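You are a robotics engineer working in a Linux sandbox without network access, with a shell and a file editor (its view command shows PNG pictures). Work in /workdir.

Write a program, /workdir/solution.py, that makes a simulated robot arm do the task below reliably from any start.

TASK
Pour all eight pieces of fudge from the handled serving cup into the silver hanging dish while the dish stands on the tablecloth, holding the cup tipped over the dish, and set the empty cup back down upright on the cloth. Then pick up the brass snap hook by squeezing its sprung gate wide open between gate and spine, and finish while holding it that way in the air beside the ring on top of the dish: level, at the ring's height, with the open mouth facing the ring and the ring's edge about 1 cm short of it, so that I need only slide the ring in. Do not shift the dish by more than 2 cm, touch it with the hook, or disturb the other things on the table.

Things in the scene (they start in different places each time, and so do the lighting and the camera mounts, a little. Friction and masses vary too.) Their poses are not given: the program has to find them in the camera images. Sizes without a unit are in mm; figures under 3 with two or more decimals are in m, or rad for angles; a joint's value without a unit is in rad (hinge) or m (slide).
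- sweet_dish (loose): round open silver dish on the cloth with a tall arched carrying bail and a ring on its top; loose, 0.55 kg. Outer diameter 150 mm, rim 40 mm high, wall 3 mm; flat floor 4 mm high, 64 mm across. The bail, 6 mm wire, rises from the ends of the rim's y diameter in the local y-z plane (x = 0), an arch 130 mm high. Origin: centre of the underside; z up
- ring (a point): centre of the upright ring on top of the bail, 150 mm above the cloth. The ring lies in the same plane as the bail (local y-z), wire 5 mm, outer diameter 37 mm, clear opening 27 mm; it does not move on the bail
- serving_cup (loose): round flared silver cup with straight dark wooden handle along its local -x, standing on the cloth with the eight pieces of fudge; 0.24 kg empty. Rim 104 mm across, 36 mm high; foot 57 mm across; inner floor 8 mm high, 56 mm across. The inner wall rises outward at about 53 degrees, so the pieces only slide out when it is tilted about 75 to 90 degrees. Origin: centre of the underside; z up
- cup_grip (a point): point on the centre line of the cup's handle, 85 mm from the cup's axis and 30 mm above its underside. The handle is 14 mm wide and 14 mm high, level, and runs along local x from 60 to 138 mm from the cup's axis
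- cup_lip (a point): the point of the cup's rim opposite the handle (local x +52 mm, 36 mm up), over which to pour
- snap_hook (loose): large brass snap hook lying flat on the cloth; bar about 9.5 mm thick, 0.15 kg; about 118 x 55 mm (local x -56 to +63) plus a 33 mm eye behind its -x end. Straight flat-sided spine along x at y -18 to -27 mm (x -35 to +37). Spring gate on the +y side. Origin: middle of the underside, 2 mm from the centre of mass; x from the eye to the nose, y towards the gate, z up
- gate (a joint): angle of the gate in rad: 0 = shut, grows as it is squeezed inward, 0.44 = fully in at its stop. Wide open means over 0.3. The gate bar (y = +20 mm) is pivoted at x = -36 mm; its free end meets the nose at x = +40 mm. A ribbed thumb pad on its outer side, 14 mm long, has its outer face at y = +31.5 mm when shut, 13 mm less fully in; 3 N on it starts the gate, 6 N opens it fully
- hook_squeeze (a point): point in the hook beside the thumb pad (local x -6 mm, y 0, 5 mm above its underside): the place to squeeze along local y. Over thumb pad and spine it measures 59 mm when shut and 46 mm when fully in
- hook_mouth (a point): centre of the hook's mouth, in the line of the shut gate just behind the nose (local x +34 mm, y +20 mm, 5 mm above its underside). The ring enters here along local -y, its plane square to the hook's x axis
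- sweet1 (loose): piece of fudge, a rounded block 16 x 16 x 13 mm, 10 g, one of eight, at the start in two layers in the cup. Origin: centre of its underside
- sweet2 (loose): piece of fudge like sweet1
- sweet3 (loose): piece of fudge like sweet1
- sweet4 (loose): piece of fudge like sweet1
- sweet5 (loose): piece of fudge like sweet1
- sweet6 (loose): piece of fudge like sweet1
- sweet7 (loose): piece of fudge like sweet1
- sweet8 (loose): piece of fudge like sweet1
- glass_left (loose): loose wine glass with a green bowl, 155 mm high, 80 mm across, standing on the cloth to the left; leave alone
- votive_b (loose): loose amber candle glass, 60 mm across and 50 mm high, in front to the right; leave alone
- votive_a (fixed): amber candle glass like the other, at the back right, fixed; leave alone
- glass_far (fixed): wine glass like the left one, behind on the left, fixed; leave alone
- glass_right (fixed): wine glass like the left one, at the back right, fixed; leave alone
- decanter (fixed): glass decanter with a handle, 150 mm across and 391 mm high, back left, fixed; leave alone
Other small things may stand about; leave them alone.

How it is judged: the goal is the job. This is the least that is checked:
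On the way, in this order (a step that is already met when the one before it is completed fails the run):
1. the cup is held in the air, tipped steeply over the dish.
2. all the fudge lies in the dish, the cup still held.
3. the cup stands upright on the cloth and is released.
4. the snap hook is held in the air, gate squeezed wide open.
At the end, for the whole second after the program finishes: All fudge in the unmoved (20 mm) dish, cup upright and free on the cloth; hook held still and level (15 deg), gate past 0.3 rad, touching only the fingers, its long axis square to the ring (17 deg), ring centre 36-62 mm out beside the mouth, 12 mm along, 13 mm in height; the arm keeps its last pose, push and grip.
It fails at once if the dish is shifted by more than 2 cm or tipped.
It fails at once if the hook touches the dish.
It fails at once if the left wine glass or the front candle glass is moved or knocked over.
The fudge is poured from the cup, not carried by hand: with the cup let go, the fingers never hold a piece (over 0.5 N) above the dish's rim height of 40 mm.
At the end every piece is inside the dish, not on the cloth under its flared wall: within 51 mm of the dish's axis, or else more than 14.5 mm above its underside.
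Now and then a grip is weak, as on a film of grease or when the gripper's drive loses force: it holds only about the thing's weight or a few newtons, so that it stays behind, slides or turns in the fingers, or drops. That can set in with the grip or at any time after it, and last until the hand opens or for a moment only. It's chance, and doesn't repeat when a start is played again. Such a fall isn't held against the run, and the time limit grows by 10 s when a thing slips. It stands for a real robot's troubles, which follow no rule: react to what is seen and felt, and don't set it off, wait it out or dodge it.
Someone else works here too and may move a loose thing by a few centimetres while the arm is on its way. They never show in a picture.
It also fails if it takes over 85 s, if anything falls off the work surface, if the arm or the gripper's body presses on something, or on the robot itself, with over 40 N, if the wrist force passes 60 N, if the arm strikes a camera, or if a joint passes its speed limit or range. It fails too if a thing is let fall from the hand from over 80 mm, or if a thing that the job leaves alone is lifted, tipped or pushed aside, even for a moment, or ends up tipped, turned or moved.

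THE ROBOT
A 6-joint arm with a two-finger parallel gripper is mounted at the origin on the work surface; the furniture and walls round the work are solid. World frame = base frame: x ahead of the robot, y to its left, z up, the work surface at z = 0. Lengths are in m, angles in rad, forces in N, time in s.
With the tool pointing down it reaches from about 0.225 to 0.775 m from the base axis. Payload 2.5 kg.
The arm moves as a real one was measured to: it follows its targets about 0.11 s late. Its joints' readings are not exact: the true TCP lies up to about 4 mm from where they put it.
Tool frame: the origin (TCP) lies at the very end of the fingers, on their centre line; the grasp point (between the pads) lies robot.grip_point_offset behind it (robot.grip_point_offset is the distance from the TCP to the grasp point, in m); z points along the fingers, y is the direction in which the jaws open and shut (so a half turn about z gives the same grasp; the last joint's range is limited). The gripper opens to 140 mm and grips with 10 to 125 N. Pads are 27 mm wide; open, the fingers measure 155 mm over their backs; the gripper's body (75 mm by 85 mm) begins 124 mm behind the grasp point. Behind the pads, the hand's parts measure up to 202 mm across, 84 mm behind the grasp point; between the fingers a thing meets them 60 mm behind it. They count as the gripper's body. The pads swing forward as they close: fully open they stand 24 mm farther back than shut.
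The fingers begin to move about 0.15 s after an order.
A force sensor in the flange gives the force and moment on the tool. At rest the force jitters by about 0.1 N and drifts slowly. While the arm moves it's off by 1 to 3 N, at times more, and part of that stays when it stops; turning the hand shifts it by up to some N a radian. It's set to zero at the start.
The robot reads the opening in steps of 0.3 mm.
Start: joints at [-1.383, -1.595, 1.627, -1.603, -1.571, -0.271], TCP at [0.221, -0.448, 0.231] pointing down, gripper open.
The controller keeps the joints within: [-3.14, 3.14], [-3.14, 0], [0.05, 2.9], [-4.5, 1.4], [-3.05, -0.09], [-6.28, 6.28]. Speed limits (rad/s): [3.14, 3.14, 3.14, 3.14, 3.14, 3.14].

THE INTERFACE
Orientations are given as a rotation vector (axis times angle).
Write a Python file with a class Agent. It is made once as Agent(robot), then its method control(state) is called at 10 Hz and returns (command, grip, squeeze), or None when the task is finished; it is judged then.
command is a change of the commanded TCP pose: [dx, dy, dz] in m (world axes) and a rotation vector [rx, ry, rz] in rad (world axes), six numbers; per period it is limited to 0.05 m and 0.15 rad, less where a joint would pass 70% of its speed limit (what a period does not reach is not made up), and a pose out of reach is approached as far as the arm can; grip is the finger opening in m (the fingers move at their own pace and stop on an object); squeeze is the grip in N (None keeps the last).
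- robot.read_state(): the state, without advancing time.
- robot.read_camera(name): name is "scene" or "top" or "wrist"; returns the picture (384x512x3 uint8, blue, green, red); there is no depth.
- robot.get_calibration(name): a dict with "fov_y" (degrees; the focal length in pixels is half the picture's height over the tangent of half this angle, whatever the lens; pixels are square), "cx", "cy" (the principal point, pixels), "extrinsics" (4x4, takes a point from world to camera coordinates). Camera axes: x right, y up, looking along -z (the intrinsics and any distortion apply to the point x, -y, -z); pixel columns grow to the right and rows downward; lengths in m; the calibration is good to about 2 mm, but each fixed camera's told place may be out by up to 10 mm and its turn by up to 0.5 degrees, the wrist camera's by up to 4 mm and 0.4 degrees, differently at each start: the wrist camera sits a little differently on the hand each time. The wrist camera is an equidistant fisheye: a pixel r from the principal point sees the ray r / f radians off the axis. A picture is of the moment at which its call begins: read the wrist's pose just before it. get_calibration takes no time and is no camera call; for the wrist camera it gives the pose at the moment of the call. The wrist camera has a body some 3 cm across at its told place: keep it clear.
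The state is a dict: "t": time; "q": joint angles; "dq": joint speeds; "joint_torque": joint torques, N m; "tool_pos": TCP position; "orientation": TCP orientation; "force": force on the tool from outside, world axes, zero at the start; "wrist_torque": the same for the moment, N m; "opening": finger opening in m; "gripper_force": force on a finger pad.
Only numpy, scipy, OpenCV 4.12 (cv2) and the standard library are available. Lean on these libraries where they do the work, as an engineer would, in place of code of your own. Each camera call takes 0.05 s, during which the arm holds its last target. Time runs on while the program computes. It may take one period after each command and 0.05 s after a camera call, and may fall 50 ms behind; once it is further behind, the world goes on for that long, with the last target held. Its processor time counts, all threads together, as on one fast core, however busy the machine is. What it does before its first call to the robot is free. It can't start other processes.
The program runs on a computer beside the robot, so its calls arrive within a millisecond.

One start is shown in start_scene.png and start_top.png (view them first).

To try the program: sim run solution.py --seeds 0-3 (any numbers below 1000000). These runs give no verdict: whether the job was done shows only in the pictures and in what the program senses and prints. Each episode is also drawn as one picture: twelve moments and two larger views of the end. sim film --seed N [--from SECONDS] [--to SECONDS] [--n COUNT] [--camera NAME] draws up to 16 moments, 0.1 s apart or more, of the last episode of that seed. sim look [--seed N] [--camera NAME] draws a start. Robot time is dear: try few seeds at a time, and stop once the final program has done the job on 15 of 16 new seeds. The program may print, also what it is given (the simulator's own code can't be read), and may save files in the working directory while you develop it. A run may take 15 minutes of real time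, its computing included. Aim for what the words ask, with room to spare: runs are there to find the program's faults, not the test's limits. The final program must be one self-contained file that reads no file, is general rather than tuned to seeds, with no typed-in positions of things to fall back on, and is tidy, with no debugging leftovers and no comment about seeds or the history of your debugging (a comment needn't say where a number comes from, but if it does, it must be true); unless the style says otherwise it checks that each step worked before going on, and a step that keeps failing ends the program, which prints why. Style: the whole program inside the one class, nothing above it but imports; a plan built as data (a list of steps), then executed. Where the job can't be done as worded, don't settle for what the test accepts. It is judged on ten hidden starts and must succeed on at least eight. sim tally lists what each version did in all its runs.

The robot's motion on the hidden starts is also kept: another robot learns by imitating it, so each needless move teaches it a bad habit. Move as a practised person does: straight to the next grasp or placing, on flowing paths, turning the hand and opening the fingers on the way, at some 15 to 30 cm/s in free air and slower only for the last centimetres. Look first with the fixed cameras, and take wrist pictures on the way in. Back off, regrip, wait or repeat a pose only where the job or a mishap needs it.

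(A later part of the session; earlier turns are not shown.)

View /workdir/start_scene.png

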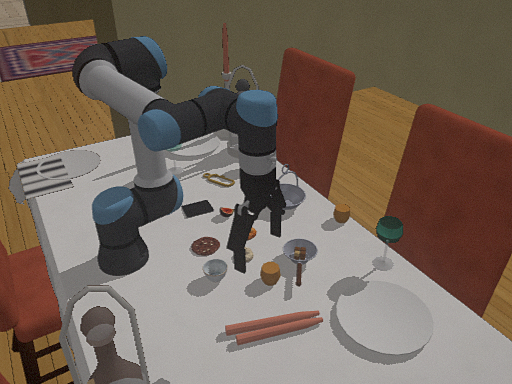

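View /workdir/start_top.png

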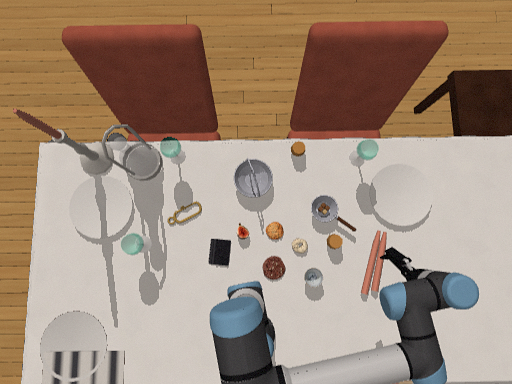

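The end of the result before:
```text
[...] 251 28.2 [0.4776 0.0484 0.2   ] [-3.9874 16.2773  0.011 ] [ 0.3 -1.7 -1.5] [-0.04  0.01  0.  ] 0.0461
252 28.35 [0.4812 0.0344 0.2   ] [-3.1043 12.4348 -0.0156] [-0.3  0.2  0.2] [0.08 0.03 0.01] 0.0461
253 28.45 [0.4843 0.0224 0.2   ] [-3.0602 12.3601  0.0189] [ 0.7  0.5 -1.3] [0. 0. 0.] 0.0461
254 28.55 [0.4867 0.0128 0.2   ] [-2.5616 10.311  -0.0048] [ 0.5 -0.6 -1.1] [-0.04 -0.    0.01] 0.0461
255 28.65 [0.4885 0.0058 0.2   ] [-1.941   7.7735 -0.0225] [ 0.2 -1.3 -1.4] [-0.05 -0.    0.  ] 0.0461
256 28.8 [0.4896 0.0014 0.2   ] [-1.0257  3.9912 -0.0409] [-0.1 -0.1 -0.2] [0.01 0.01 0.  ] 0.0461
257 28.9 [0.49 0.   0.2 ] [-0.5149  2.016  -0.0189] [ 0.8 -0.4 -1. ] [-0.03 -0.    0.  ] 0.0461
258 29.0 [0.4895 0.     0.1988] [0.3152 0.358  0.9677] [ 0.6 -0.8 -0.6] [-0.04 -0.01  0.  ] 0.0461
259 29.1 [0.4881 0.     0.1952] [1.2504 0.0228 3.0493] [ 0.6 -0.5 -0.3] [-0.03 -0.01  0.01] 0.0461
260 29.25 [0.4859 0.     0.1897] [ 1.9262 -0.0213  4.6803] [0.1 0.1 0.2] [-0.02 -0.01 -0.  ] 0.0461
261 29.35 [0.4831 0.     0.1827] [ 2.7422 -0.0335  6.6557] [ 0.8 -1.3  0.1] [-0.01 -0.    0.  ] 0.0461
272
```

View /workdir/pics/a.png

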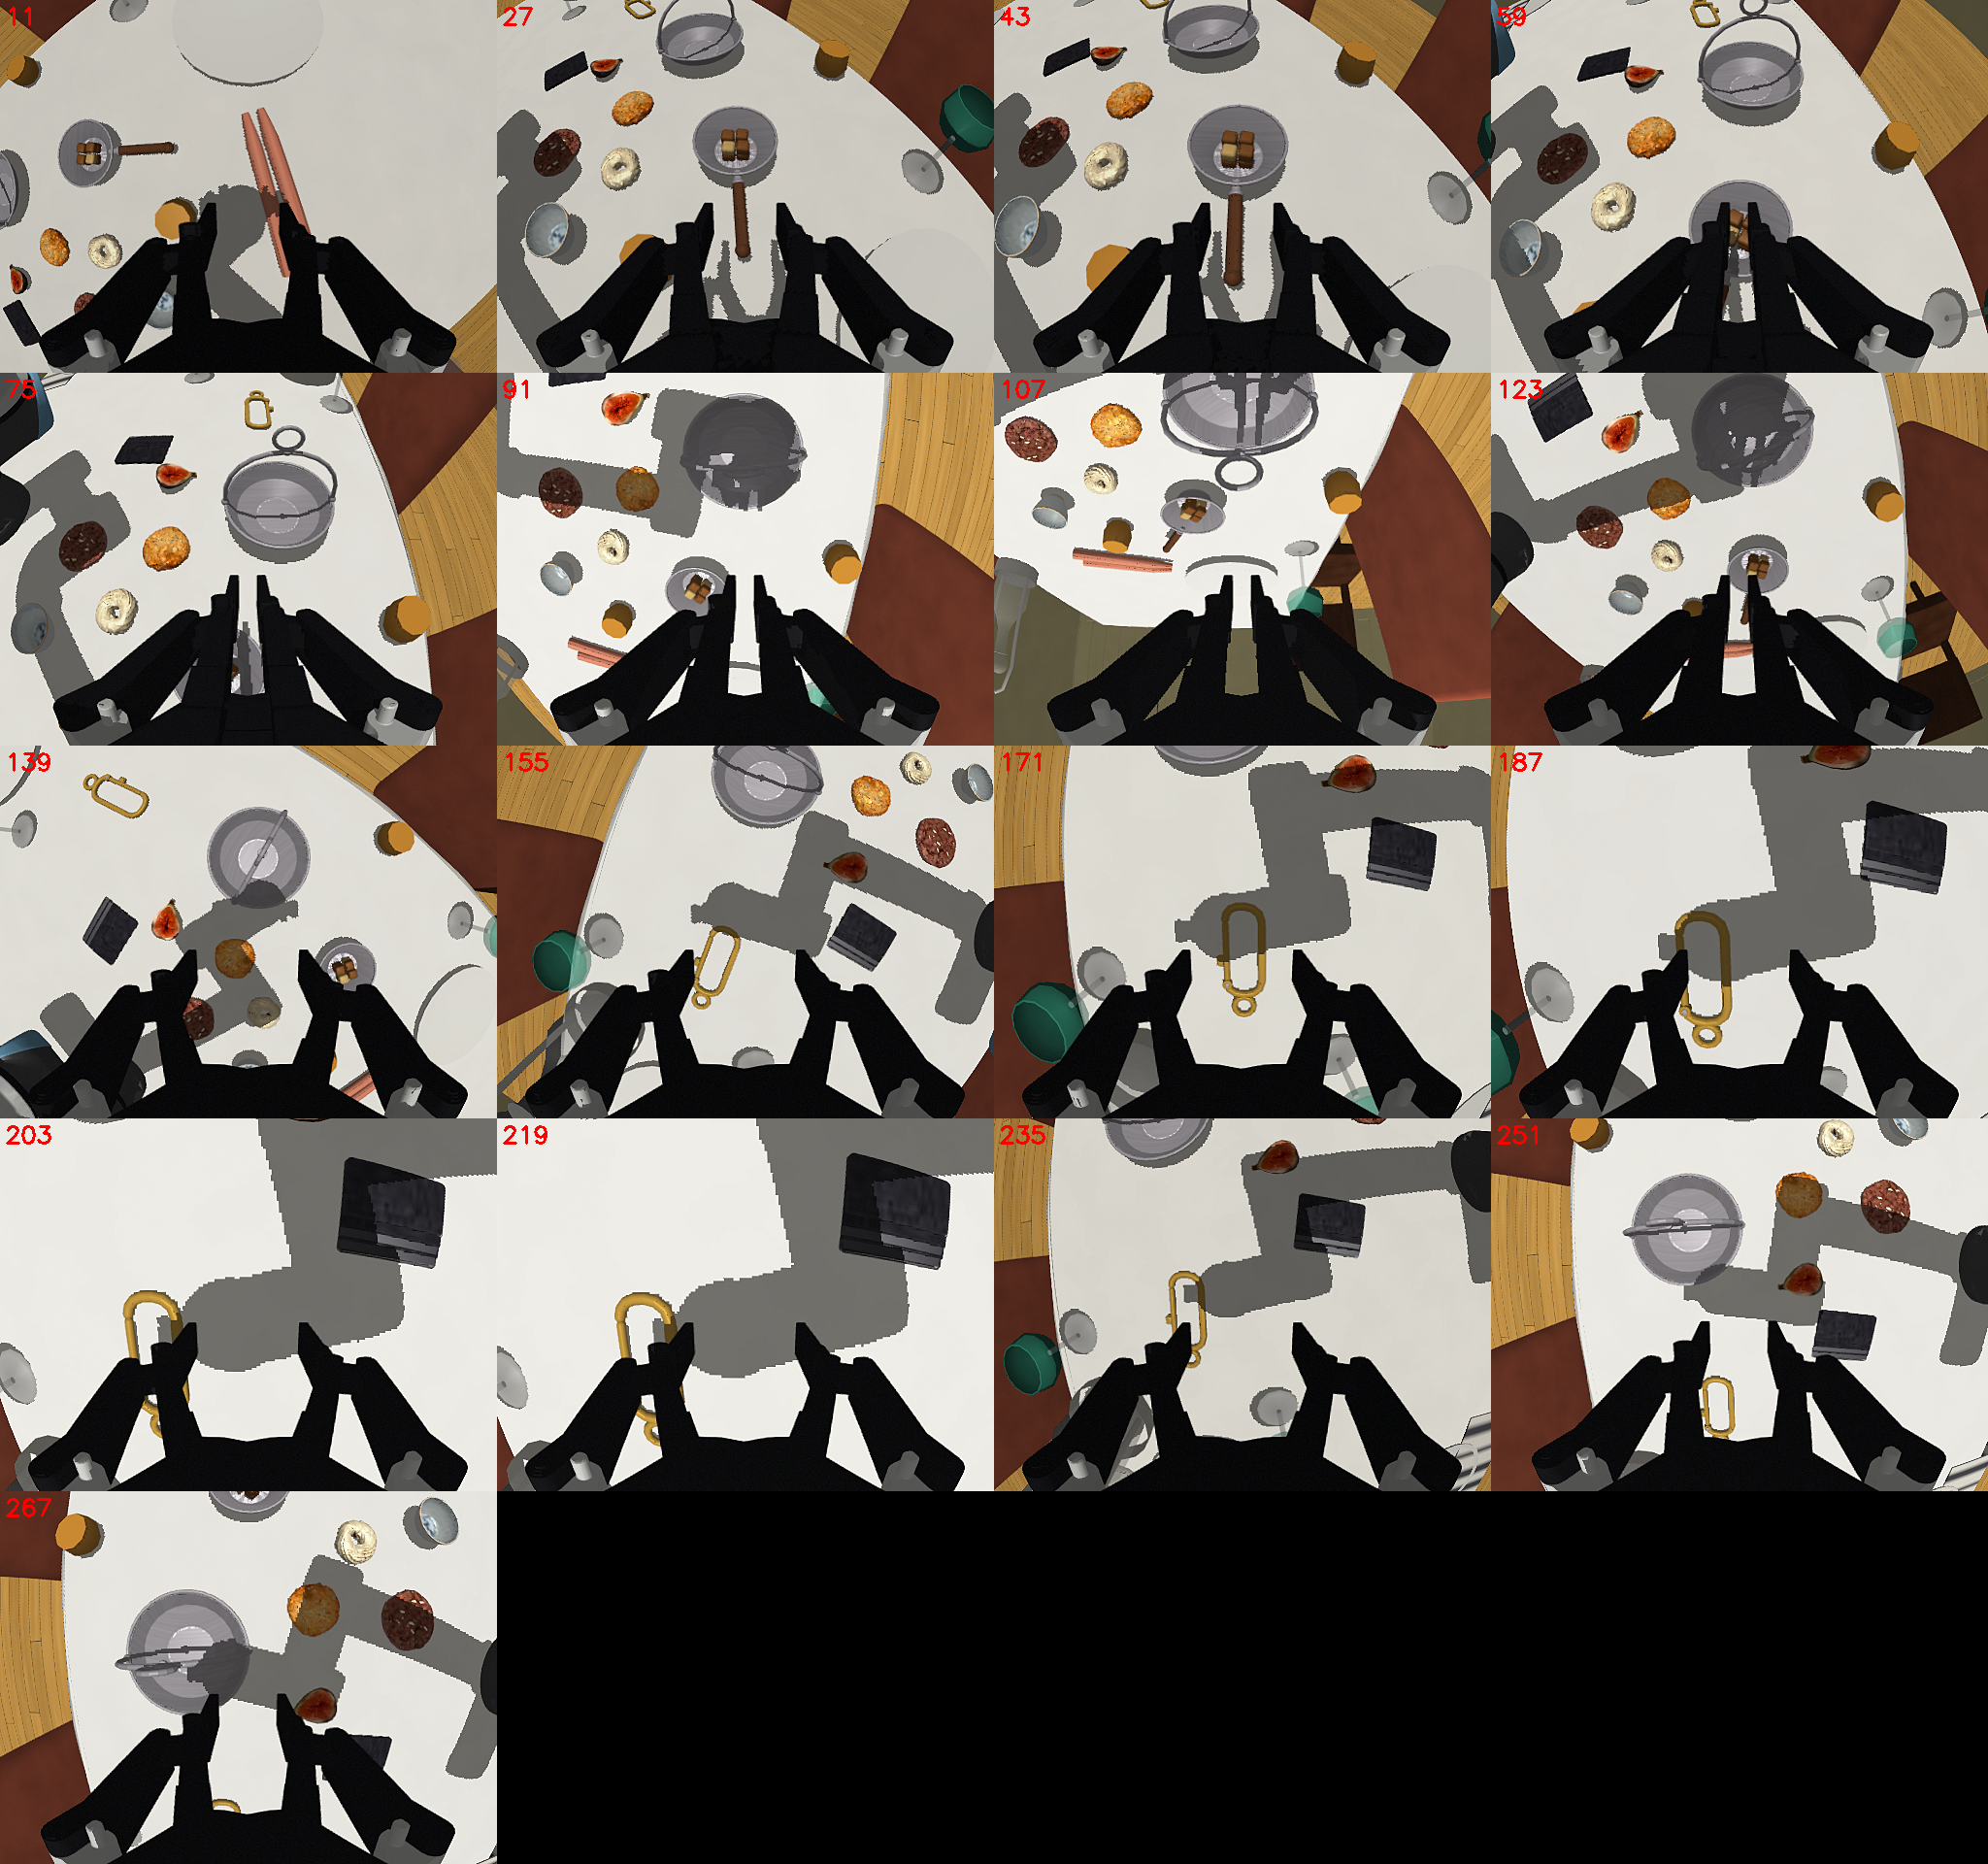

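```bash
cd /workdir; cat > c.py <<'E'
import pickle,glob,cv2,numpy as np
from scipy.spatial.transform import Rotation as Ro
np.set_printoptions(precision=4,suppress=True,linewidth=200)
def proj(cal,P,fish=True):
    E=np.array(cal['extrinsics']);c=P@E[:3,:3].T+E[:3,3];f=192/np.tan(np.radians(cal['fov_y'])/2)
    r=np.hypot(c[...,0],c[...,1])+1e-9
    k=f*np.arctan2(r,-c[...,2])/r if fish else f/-c[...,2]
    return np.stack([cal['cx']+k*c[...,0],cal['cy']-k*c[...,1]],-1)
E
cat > v4.py <<'E'
from c import *
L=pickle.load(open('data/explore.pkl','rb'))
def rect(e,c,z,h=.1,s=.0004):
    X,Y=np.meshgrid(np.arange(c[0]+h,c[0]-h,-s)[:500],np.arange(c[1]+h,c[1]-h,-s)[:500],indexing='ij')
    uv=proj(e['cal'],np.stack([X,Y,0*X+z],-1)).astype('f4')
    r=cv2.remap(e['im'],uv[...,0],uv[...,1],cv2.INTER_CUBIC)
    r[::50,::2]=(255,0,0);r[::2,::50]=(255,0,0)
    return r
a=[rect(L[i],(.52,.24),.005) for i in (167,175,179)]
b=[rect(L[i],(.45,-.30),.030) for i in (19,31,47)]
c=[cv2.resize(L[i]['im'][y:y+167,x:x+167],(500,500),interpolation=cv2.INTER_CUBIC) for i,x,y in ((75,205,40),(139,180,40),(267,115,85))]
cv2.imwrite('pics/a.png',np.vstack([np.hstack(a),np.hstack(b),np.hstack(c)]))
out=[]
for f in sorted(glob.glob('data/start_*')):
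    d=pickle.load(open(f,'rb'));im,cal=d['wrist'];st=d['state']
    R=Ro.from_rotvec(st['orientation'])
    uv=proj(cal,R.apply([[.0135,-.07,-.024],[.0135,.07,-.024]])+st['tool_pos'])
    im=cv2.resize(im[195:265,110:400],None,fx=3,fy=3,interpolation=0)
    for u in uv: cv2.circle(im,(int((u[0]-110+.5)*3),int((u[1]-195+.5)*3)),2,(0,0,255),-1)
    out.append(im)
T=np.eye(4);T[:3,:3]=R.as_matrix();T[:3,3]=st['tool_pos'];print(np.linalg.inv(np.array(cal['extrinsics'])@T),uv)
cv2.imwrite('pics/b.png',np.vstack([np.hstack(out[i:i+2]) for i in range(0,8,2)]))
E
python3 v4.py
```

View /workdir/pics/a.png

View /workdir/pics/b.png

```text
[[ 0.0003  0.9766  0.215   0.0725]
 [ 1.     -0.0001 -0.0012 -0.0012]
 [-0.0011  0.215  -0.9766 -0.224 ]
 [ 0.      0.      0.      1.    ]] [[160.9601 215.6925]
 [353.7078 215.6602]]
```

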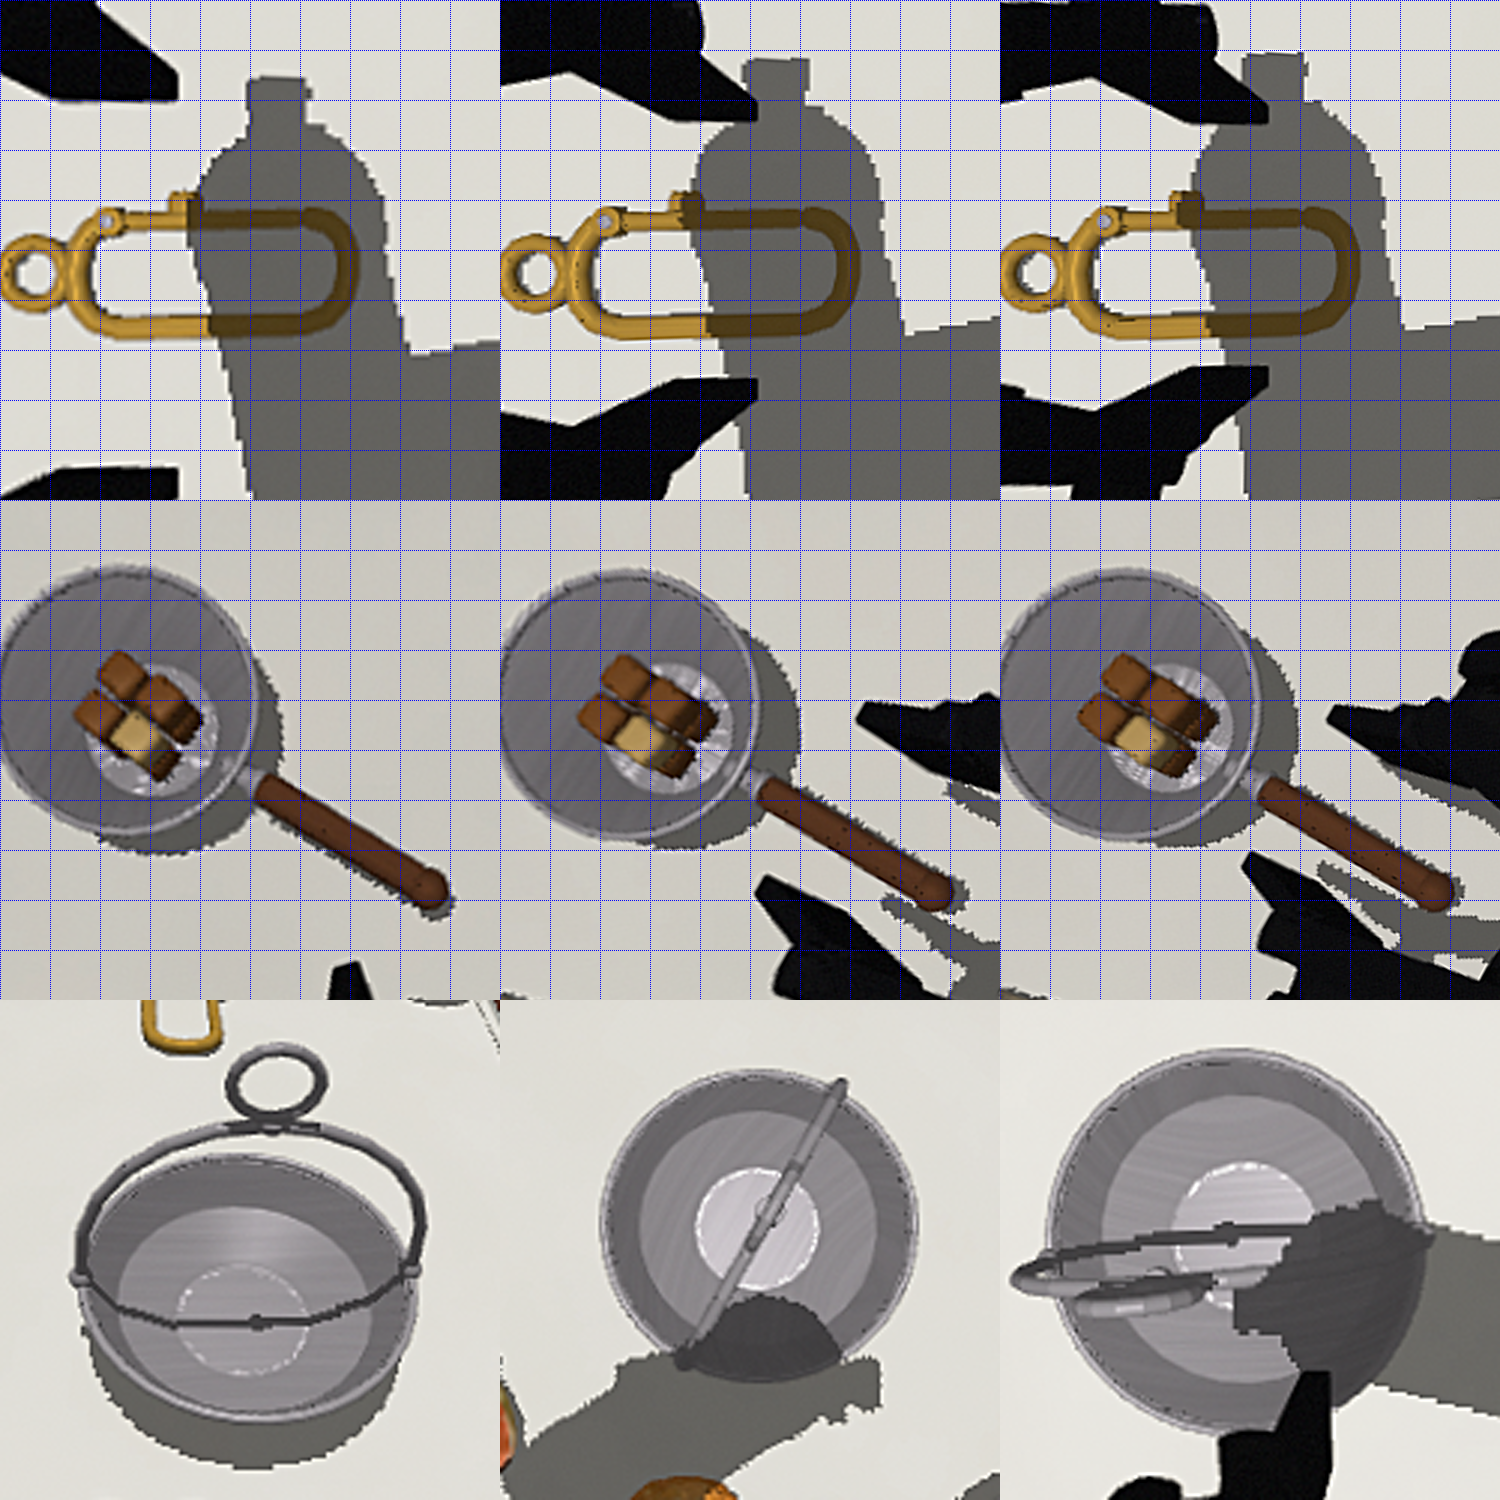

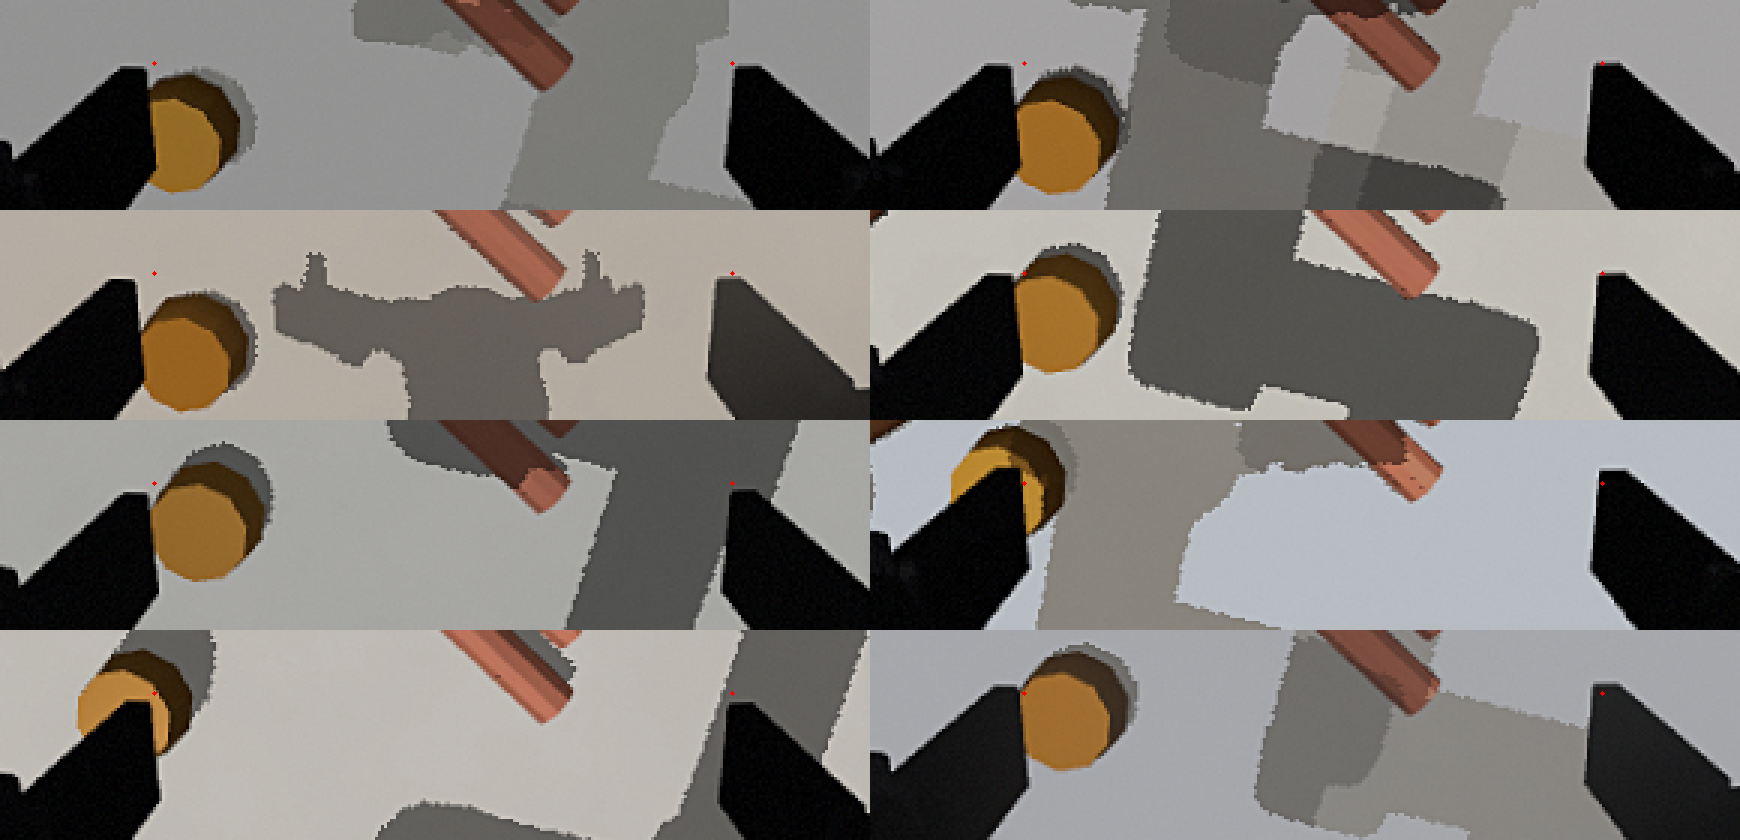

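```bash
cd /workdir; cat > v5.py <<'E'
from c import *
L=pickle.load(open('data/explore.pkl','rb'))
def fk(q):
    d=[.1625,0,0,.1333,.0997,.0996];a=[0,-.425,-.3922,0,0,0];al=[np.pi/2,0,0,np.pi/2,-np.pi/2,0]
    T=np.diag([-1.,-1,1,1]);o=[]
    for i in range(6):
        c,s,ca,sa=np.cos(q[i]),np.sin(q[i]),np.cos(al[i]),np.sin(al[i])
        T=T@np.array([[c,-s*ca,s*sa,a[i]*c],[s,c*ca,-c*sa,a[i]*s],[0,sa,ca,d[i]],[0,0,0,1]]);o.append(T[:3,3])
    return np.array(o)
for i in (0,47,107): print(fk(L[i]['st']['q']),L[i]['st']['tool_pos'],L[i]['st']['q'])
out=[]
for f in sorted(glob.glob('data/start_*'))[:4]:
    d=pickle.load(open(f,'rb'));row=[]
    for n,(x0,y0) in (('top',(60,90)),('scene',(190,40))):
        im,cal=d[n];im=cv2.resize(im[y0:y0+125,x0:x0+125],None,fx=4,fy=4,interpolation=2)
        a=np.linspace(0,6.28,30)
        for z in (0,.2,.391):
            for u in proj(cal,np.c_[.66+.075*np.cos(a),.43+.075*np.sin(a),0*a+z],False): cv2.circle(im,(int((u[0]-x0+.5)*4),int((u[1]-y0+.5)*4)),1,(0,0,255),-1)
        row.append(im)
    out.append(np.vstack(row))
row=[]
for i,x0,y0 in ((75,205,40),(71,195,10),(107,170,0),(267,115,85)):
    im=cv2.resize(L[i]['im'][y0:y0+167,x0:x0+167],(500,500),interpolation=2)
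    a=np.linspace(0,6.28,40);b=np.linspace(0,np.pi,30)
    P=np.r_[np.c_[.075*np.cos(a),.075*np.sin(a),0*a+.04],np.c_[0*b,.074*np.cos(b),.04+.09*np.sin(b)],np.c_[0*a,.016*np.cos(a),.15+.016*np.sin(a)]]
    P=Ro.from_euler('z',92,degrees=True).apply(P)+[.548,-.038,0]
    for u in proj(L[i]['cal'],P): cv2.circle(im,(int((u[0]-x0+.5)*3),int((u[1]-y0+.5)*3)),1,(0,0,255),-1)
    row.append(im)
cv2.imwrite('pics/a.png',np.vstack([np.hstack(out),np.hstack(row)]))
E
python3 v5.py
```

View /workdir/pics/a.png

```text
[[ 0.      0.      0.1625]
 [-0.0019  0.0099  0.5874]
 [ 0.0712 -0.3752  0.5746]
 [ 0.2022 -0.3504  0.5746]
 [ 0.2207 -0.4483  0.5746]
 [ 0.2207 -0.4483  0.475 ]] [ 0.2214 -0.4483  0.2312] [-1.3833 -1.5945  1.6272 -1.6035 -1.5708 -0.2713]
[[ 0.      0.      0.1625]
 [ 0.0525 -0.1602  0.5526]
 [ 0.16   -0.4884  0.3667]
 [ 0.2867 -0.4469  0.3667]
 [ 0.3138 -0.5296  0.318 ]
 [ 0.3458 -0.4741  0.2417]] [ 0.425 -0.338  0.055] [-1.2542 -1.1628  1.6567 -1.5543 -1.0716 -2.4342]
[[0.     0.     0.1625]
 [0.0942 0.008  0.5768]
 [0.4605 0.0389 0.4401]
 [0.4493 0.1717 0.4401]
 [0.5481 0.1801 0.4292]
 [0.548  0.1012 0.3683]] [ 0.5478 -0.0915  0.2196] [ 0.0843 -1.3464  1.7024 -1.8166 -2.4797 -1.4327]
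```

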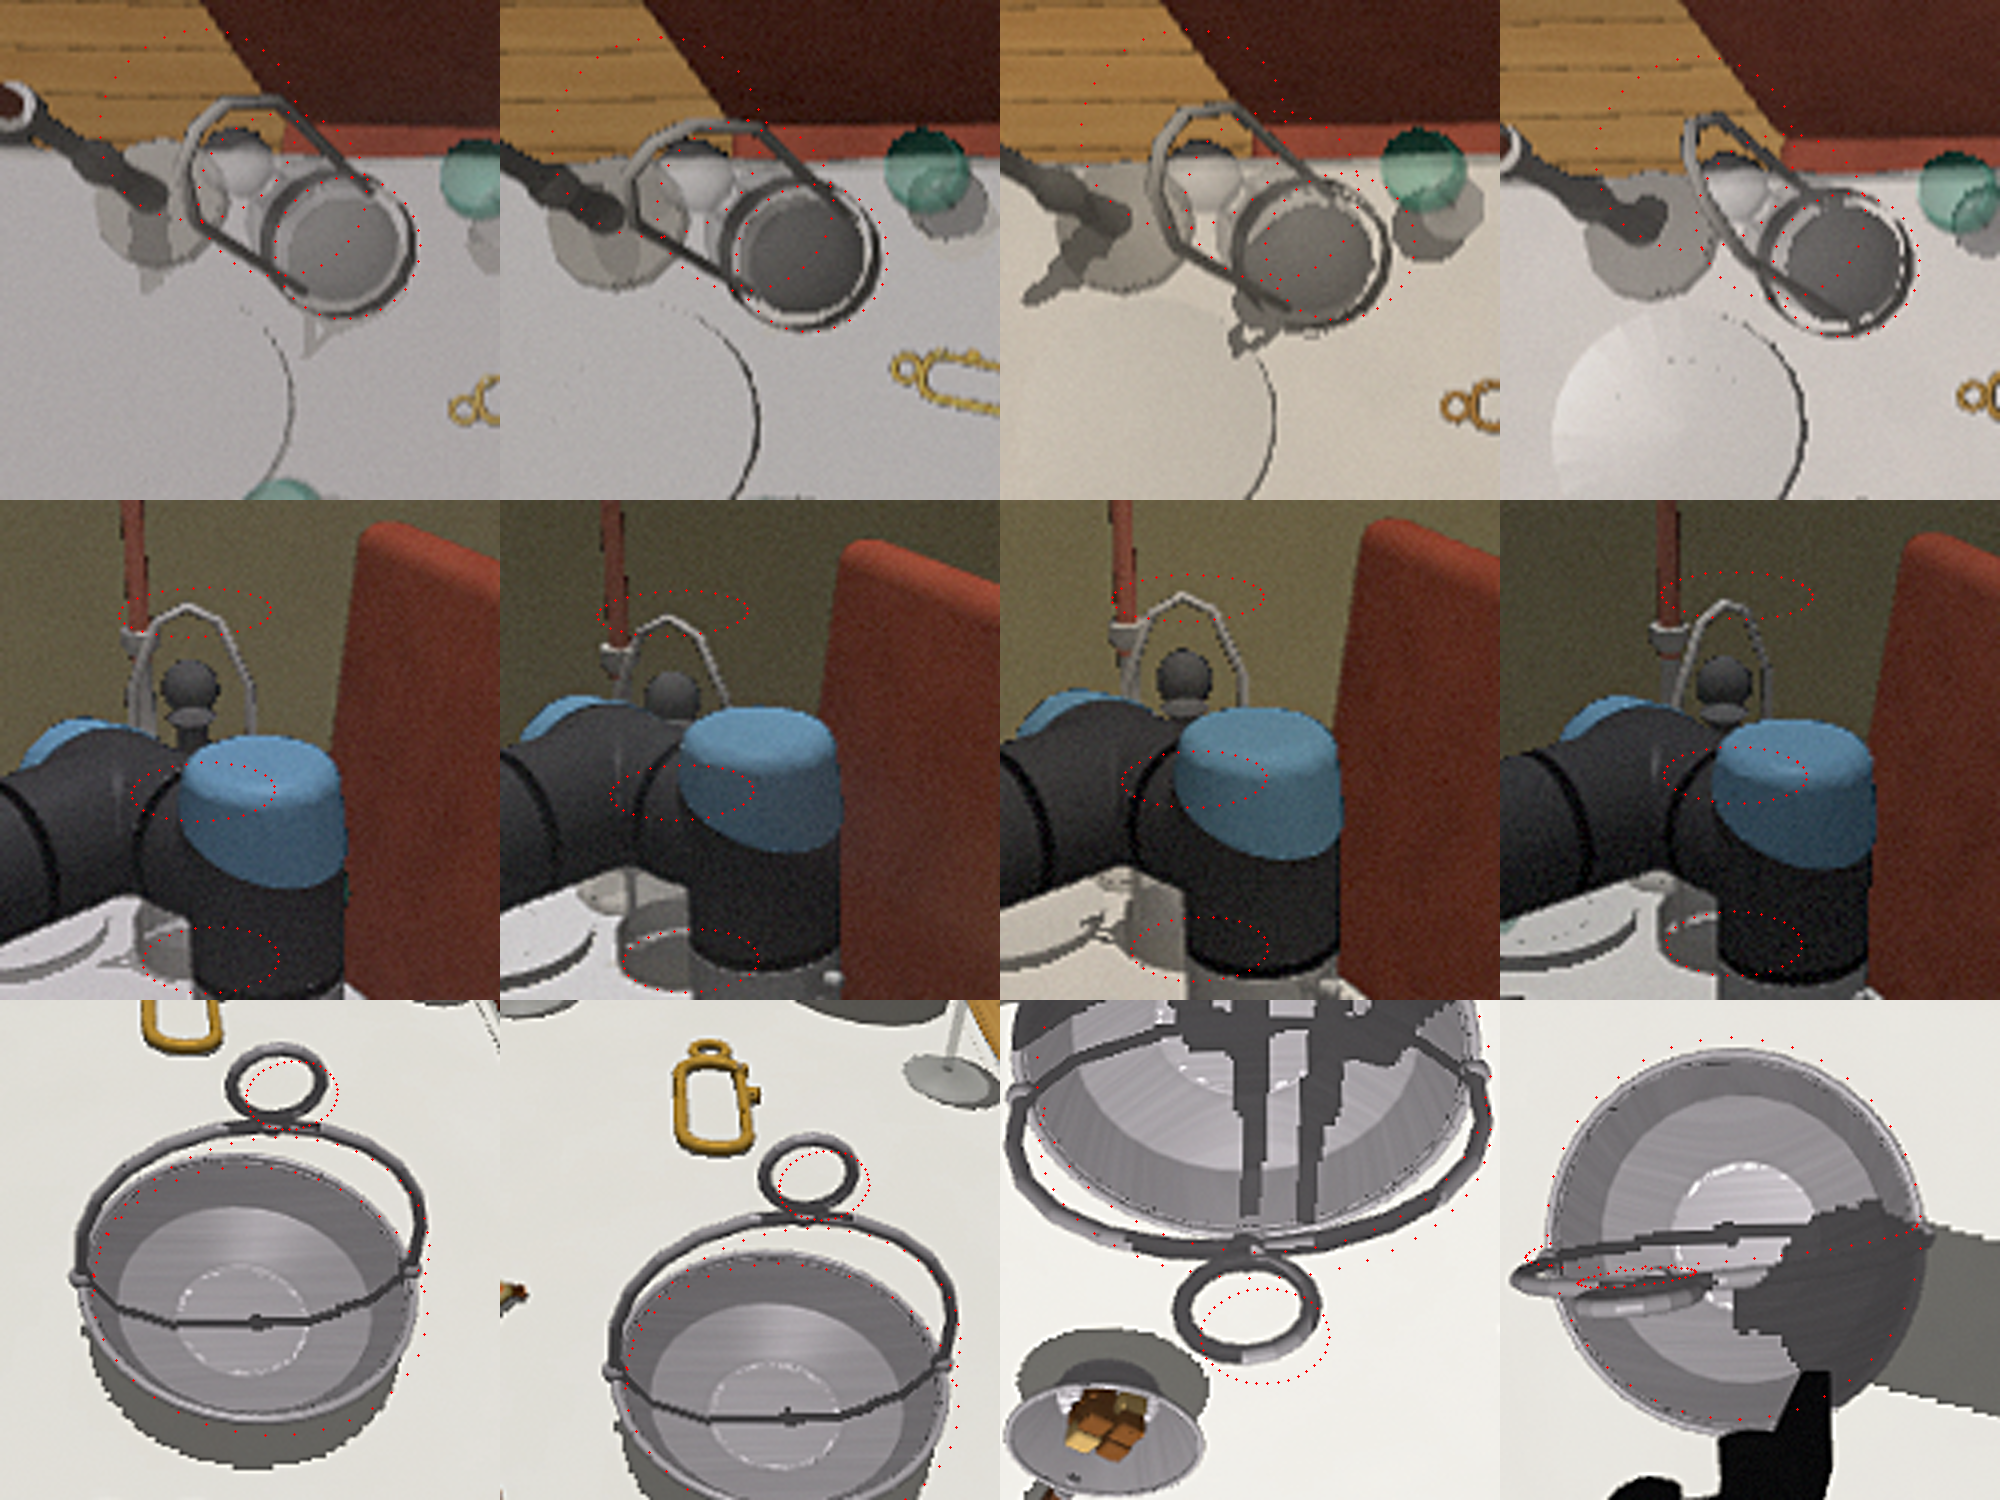

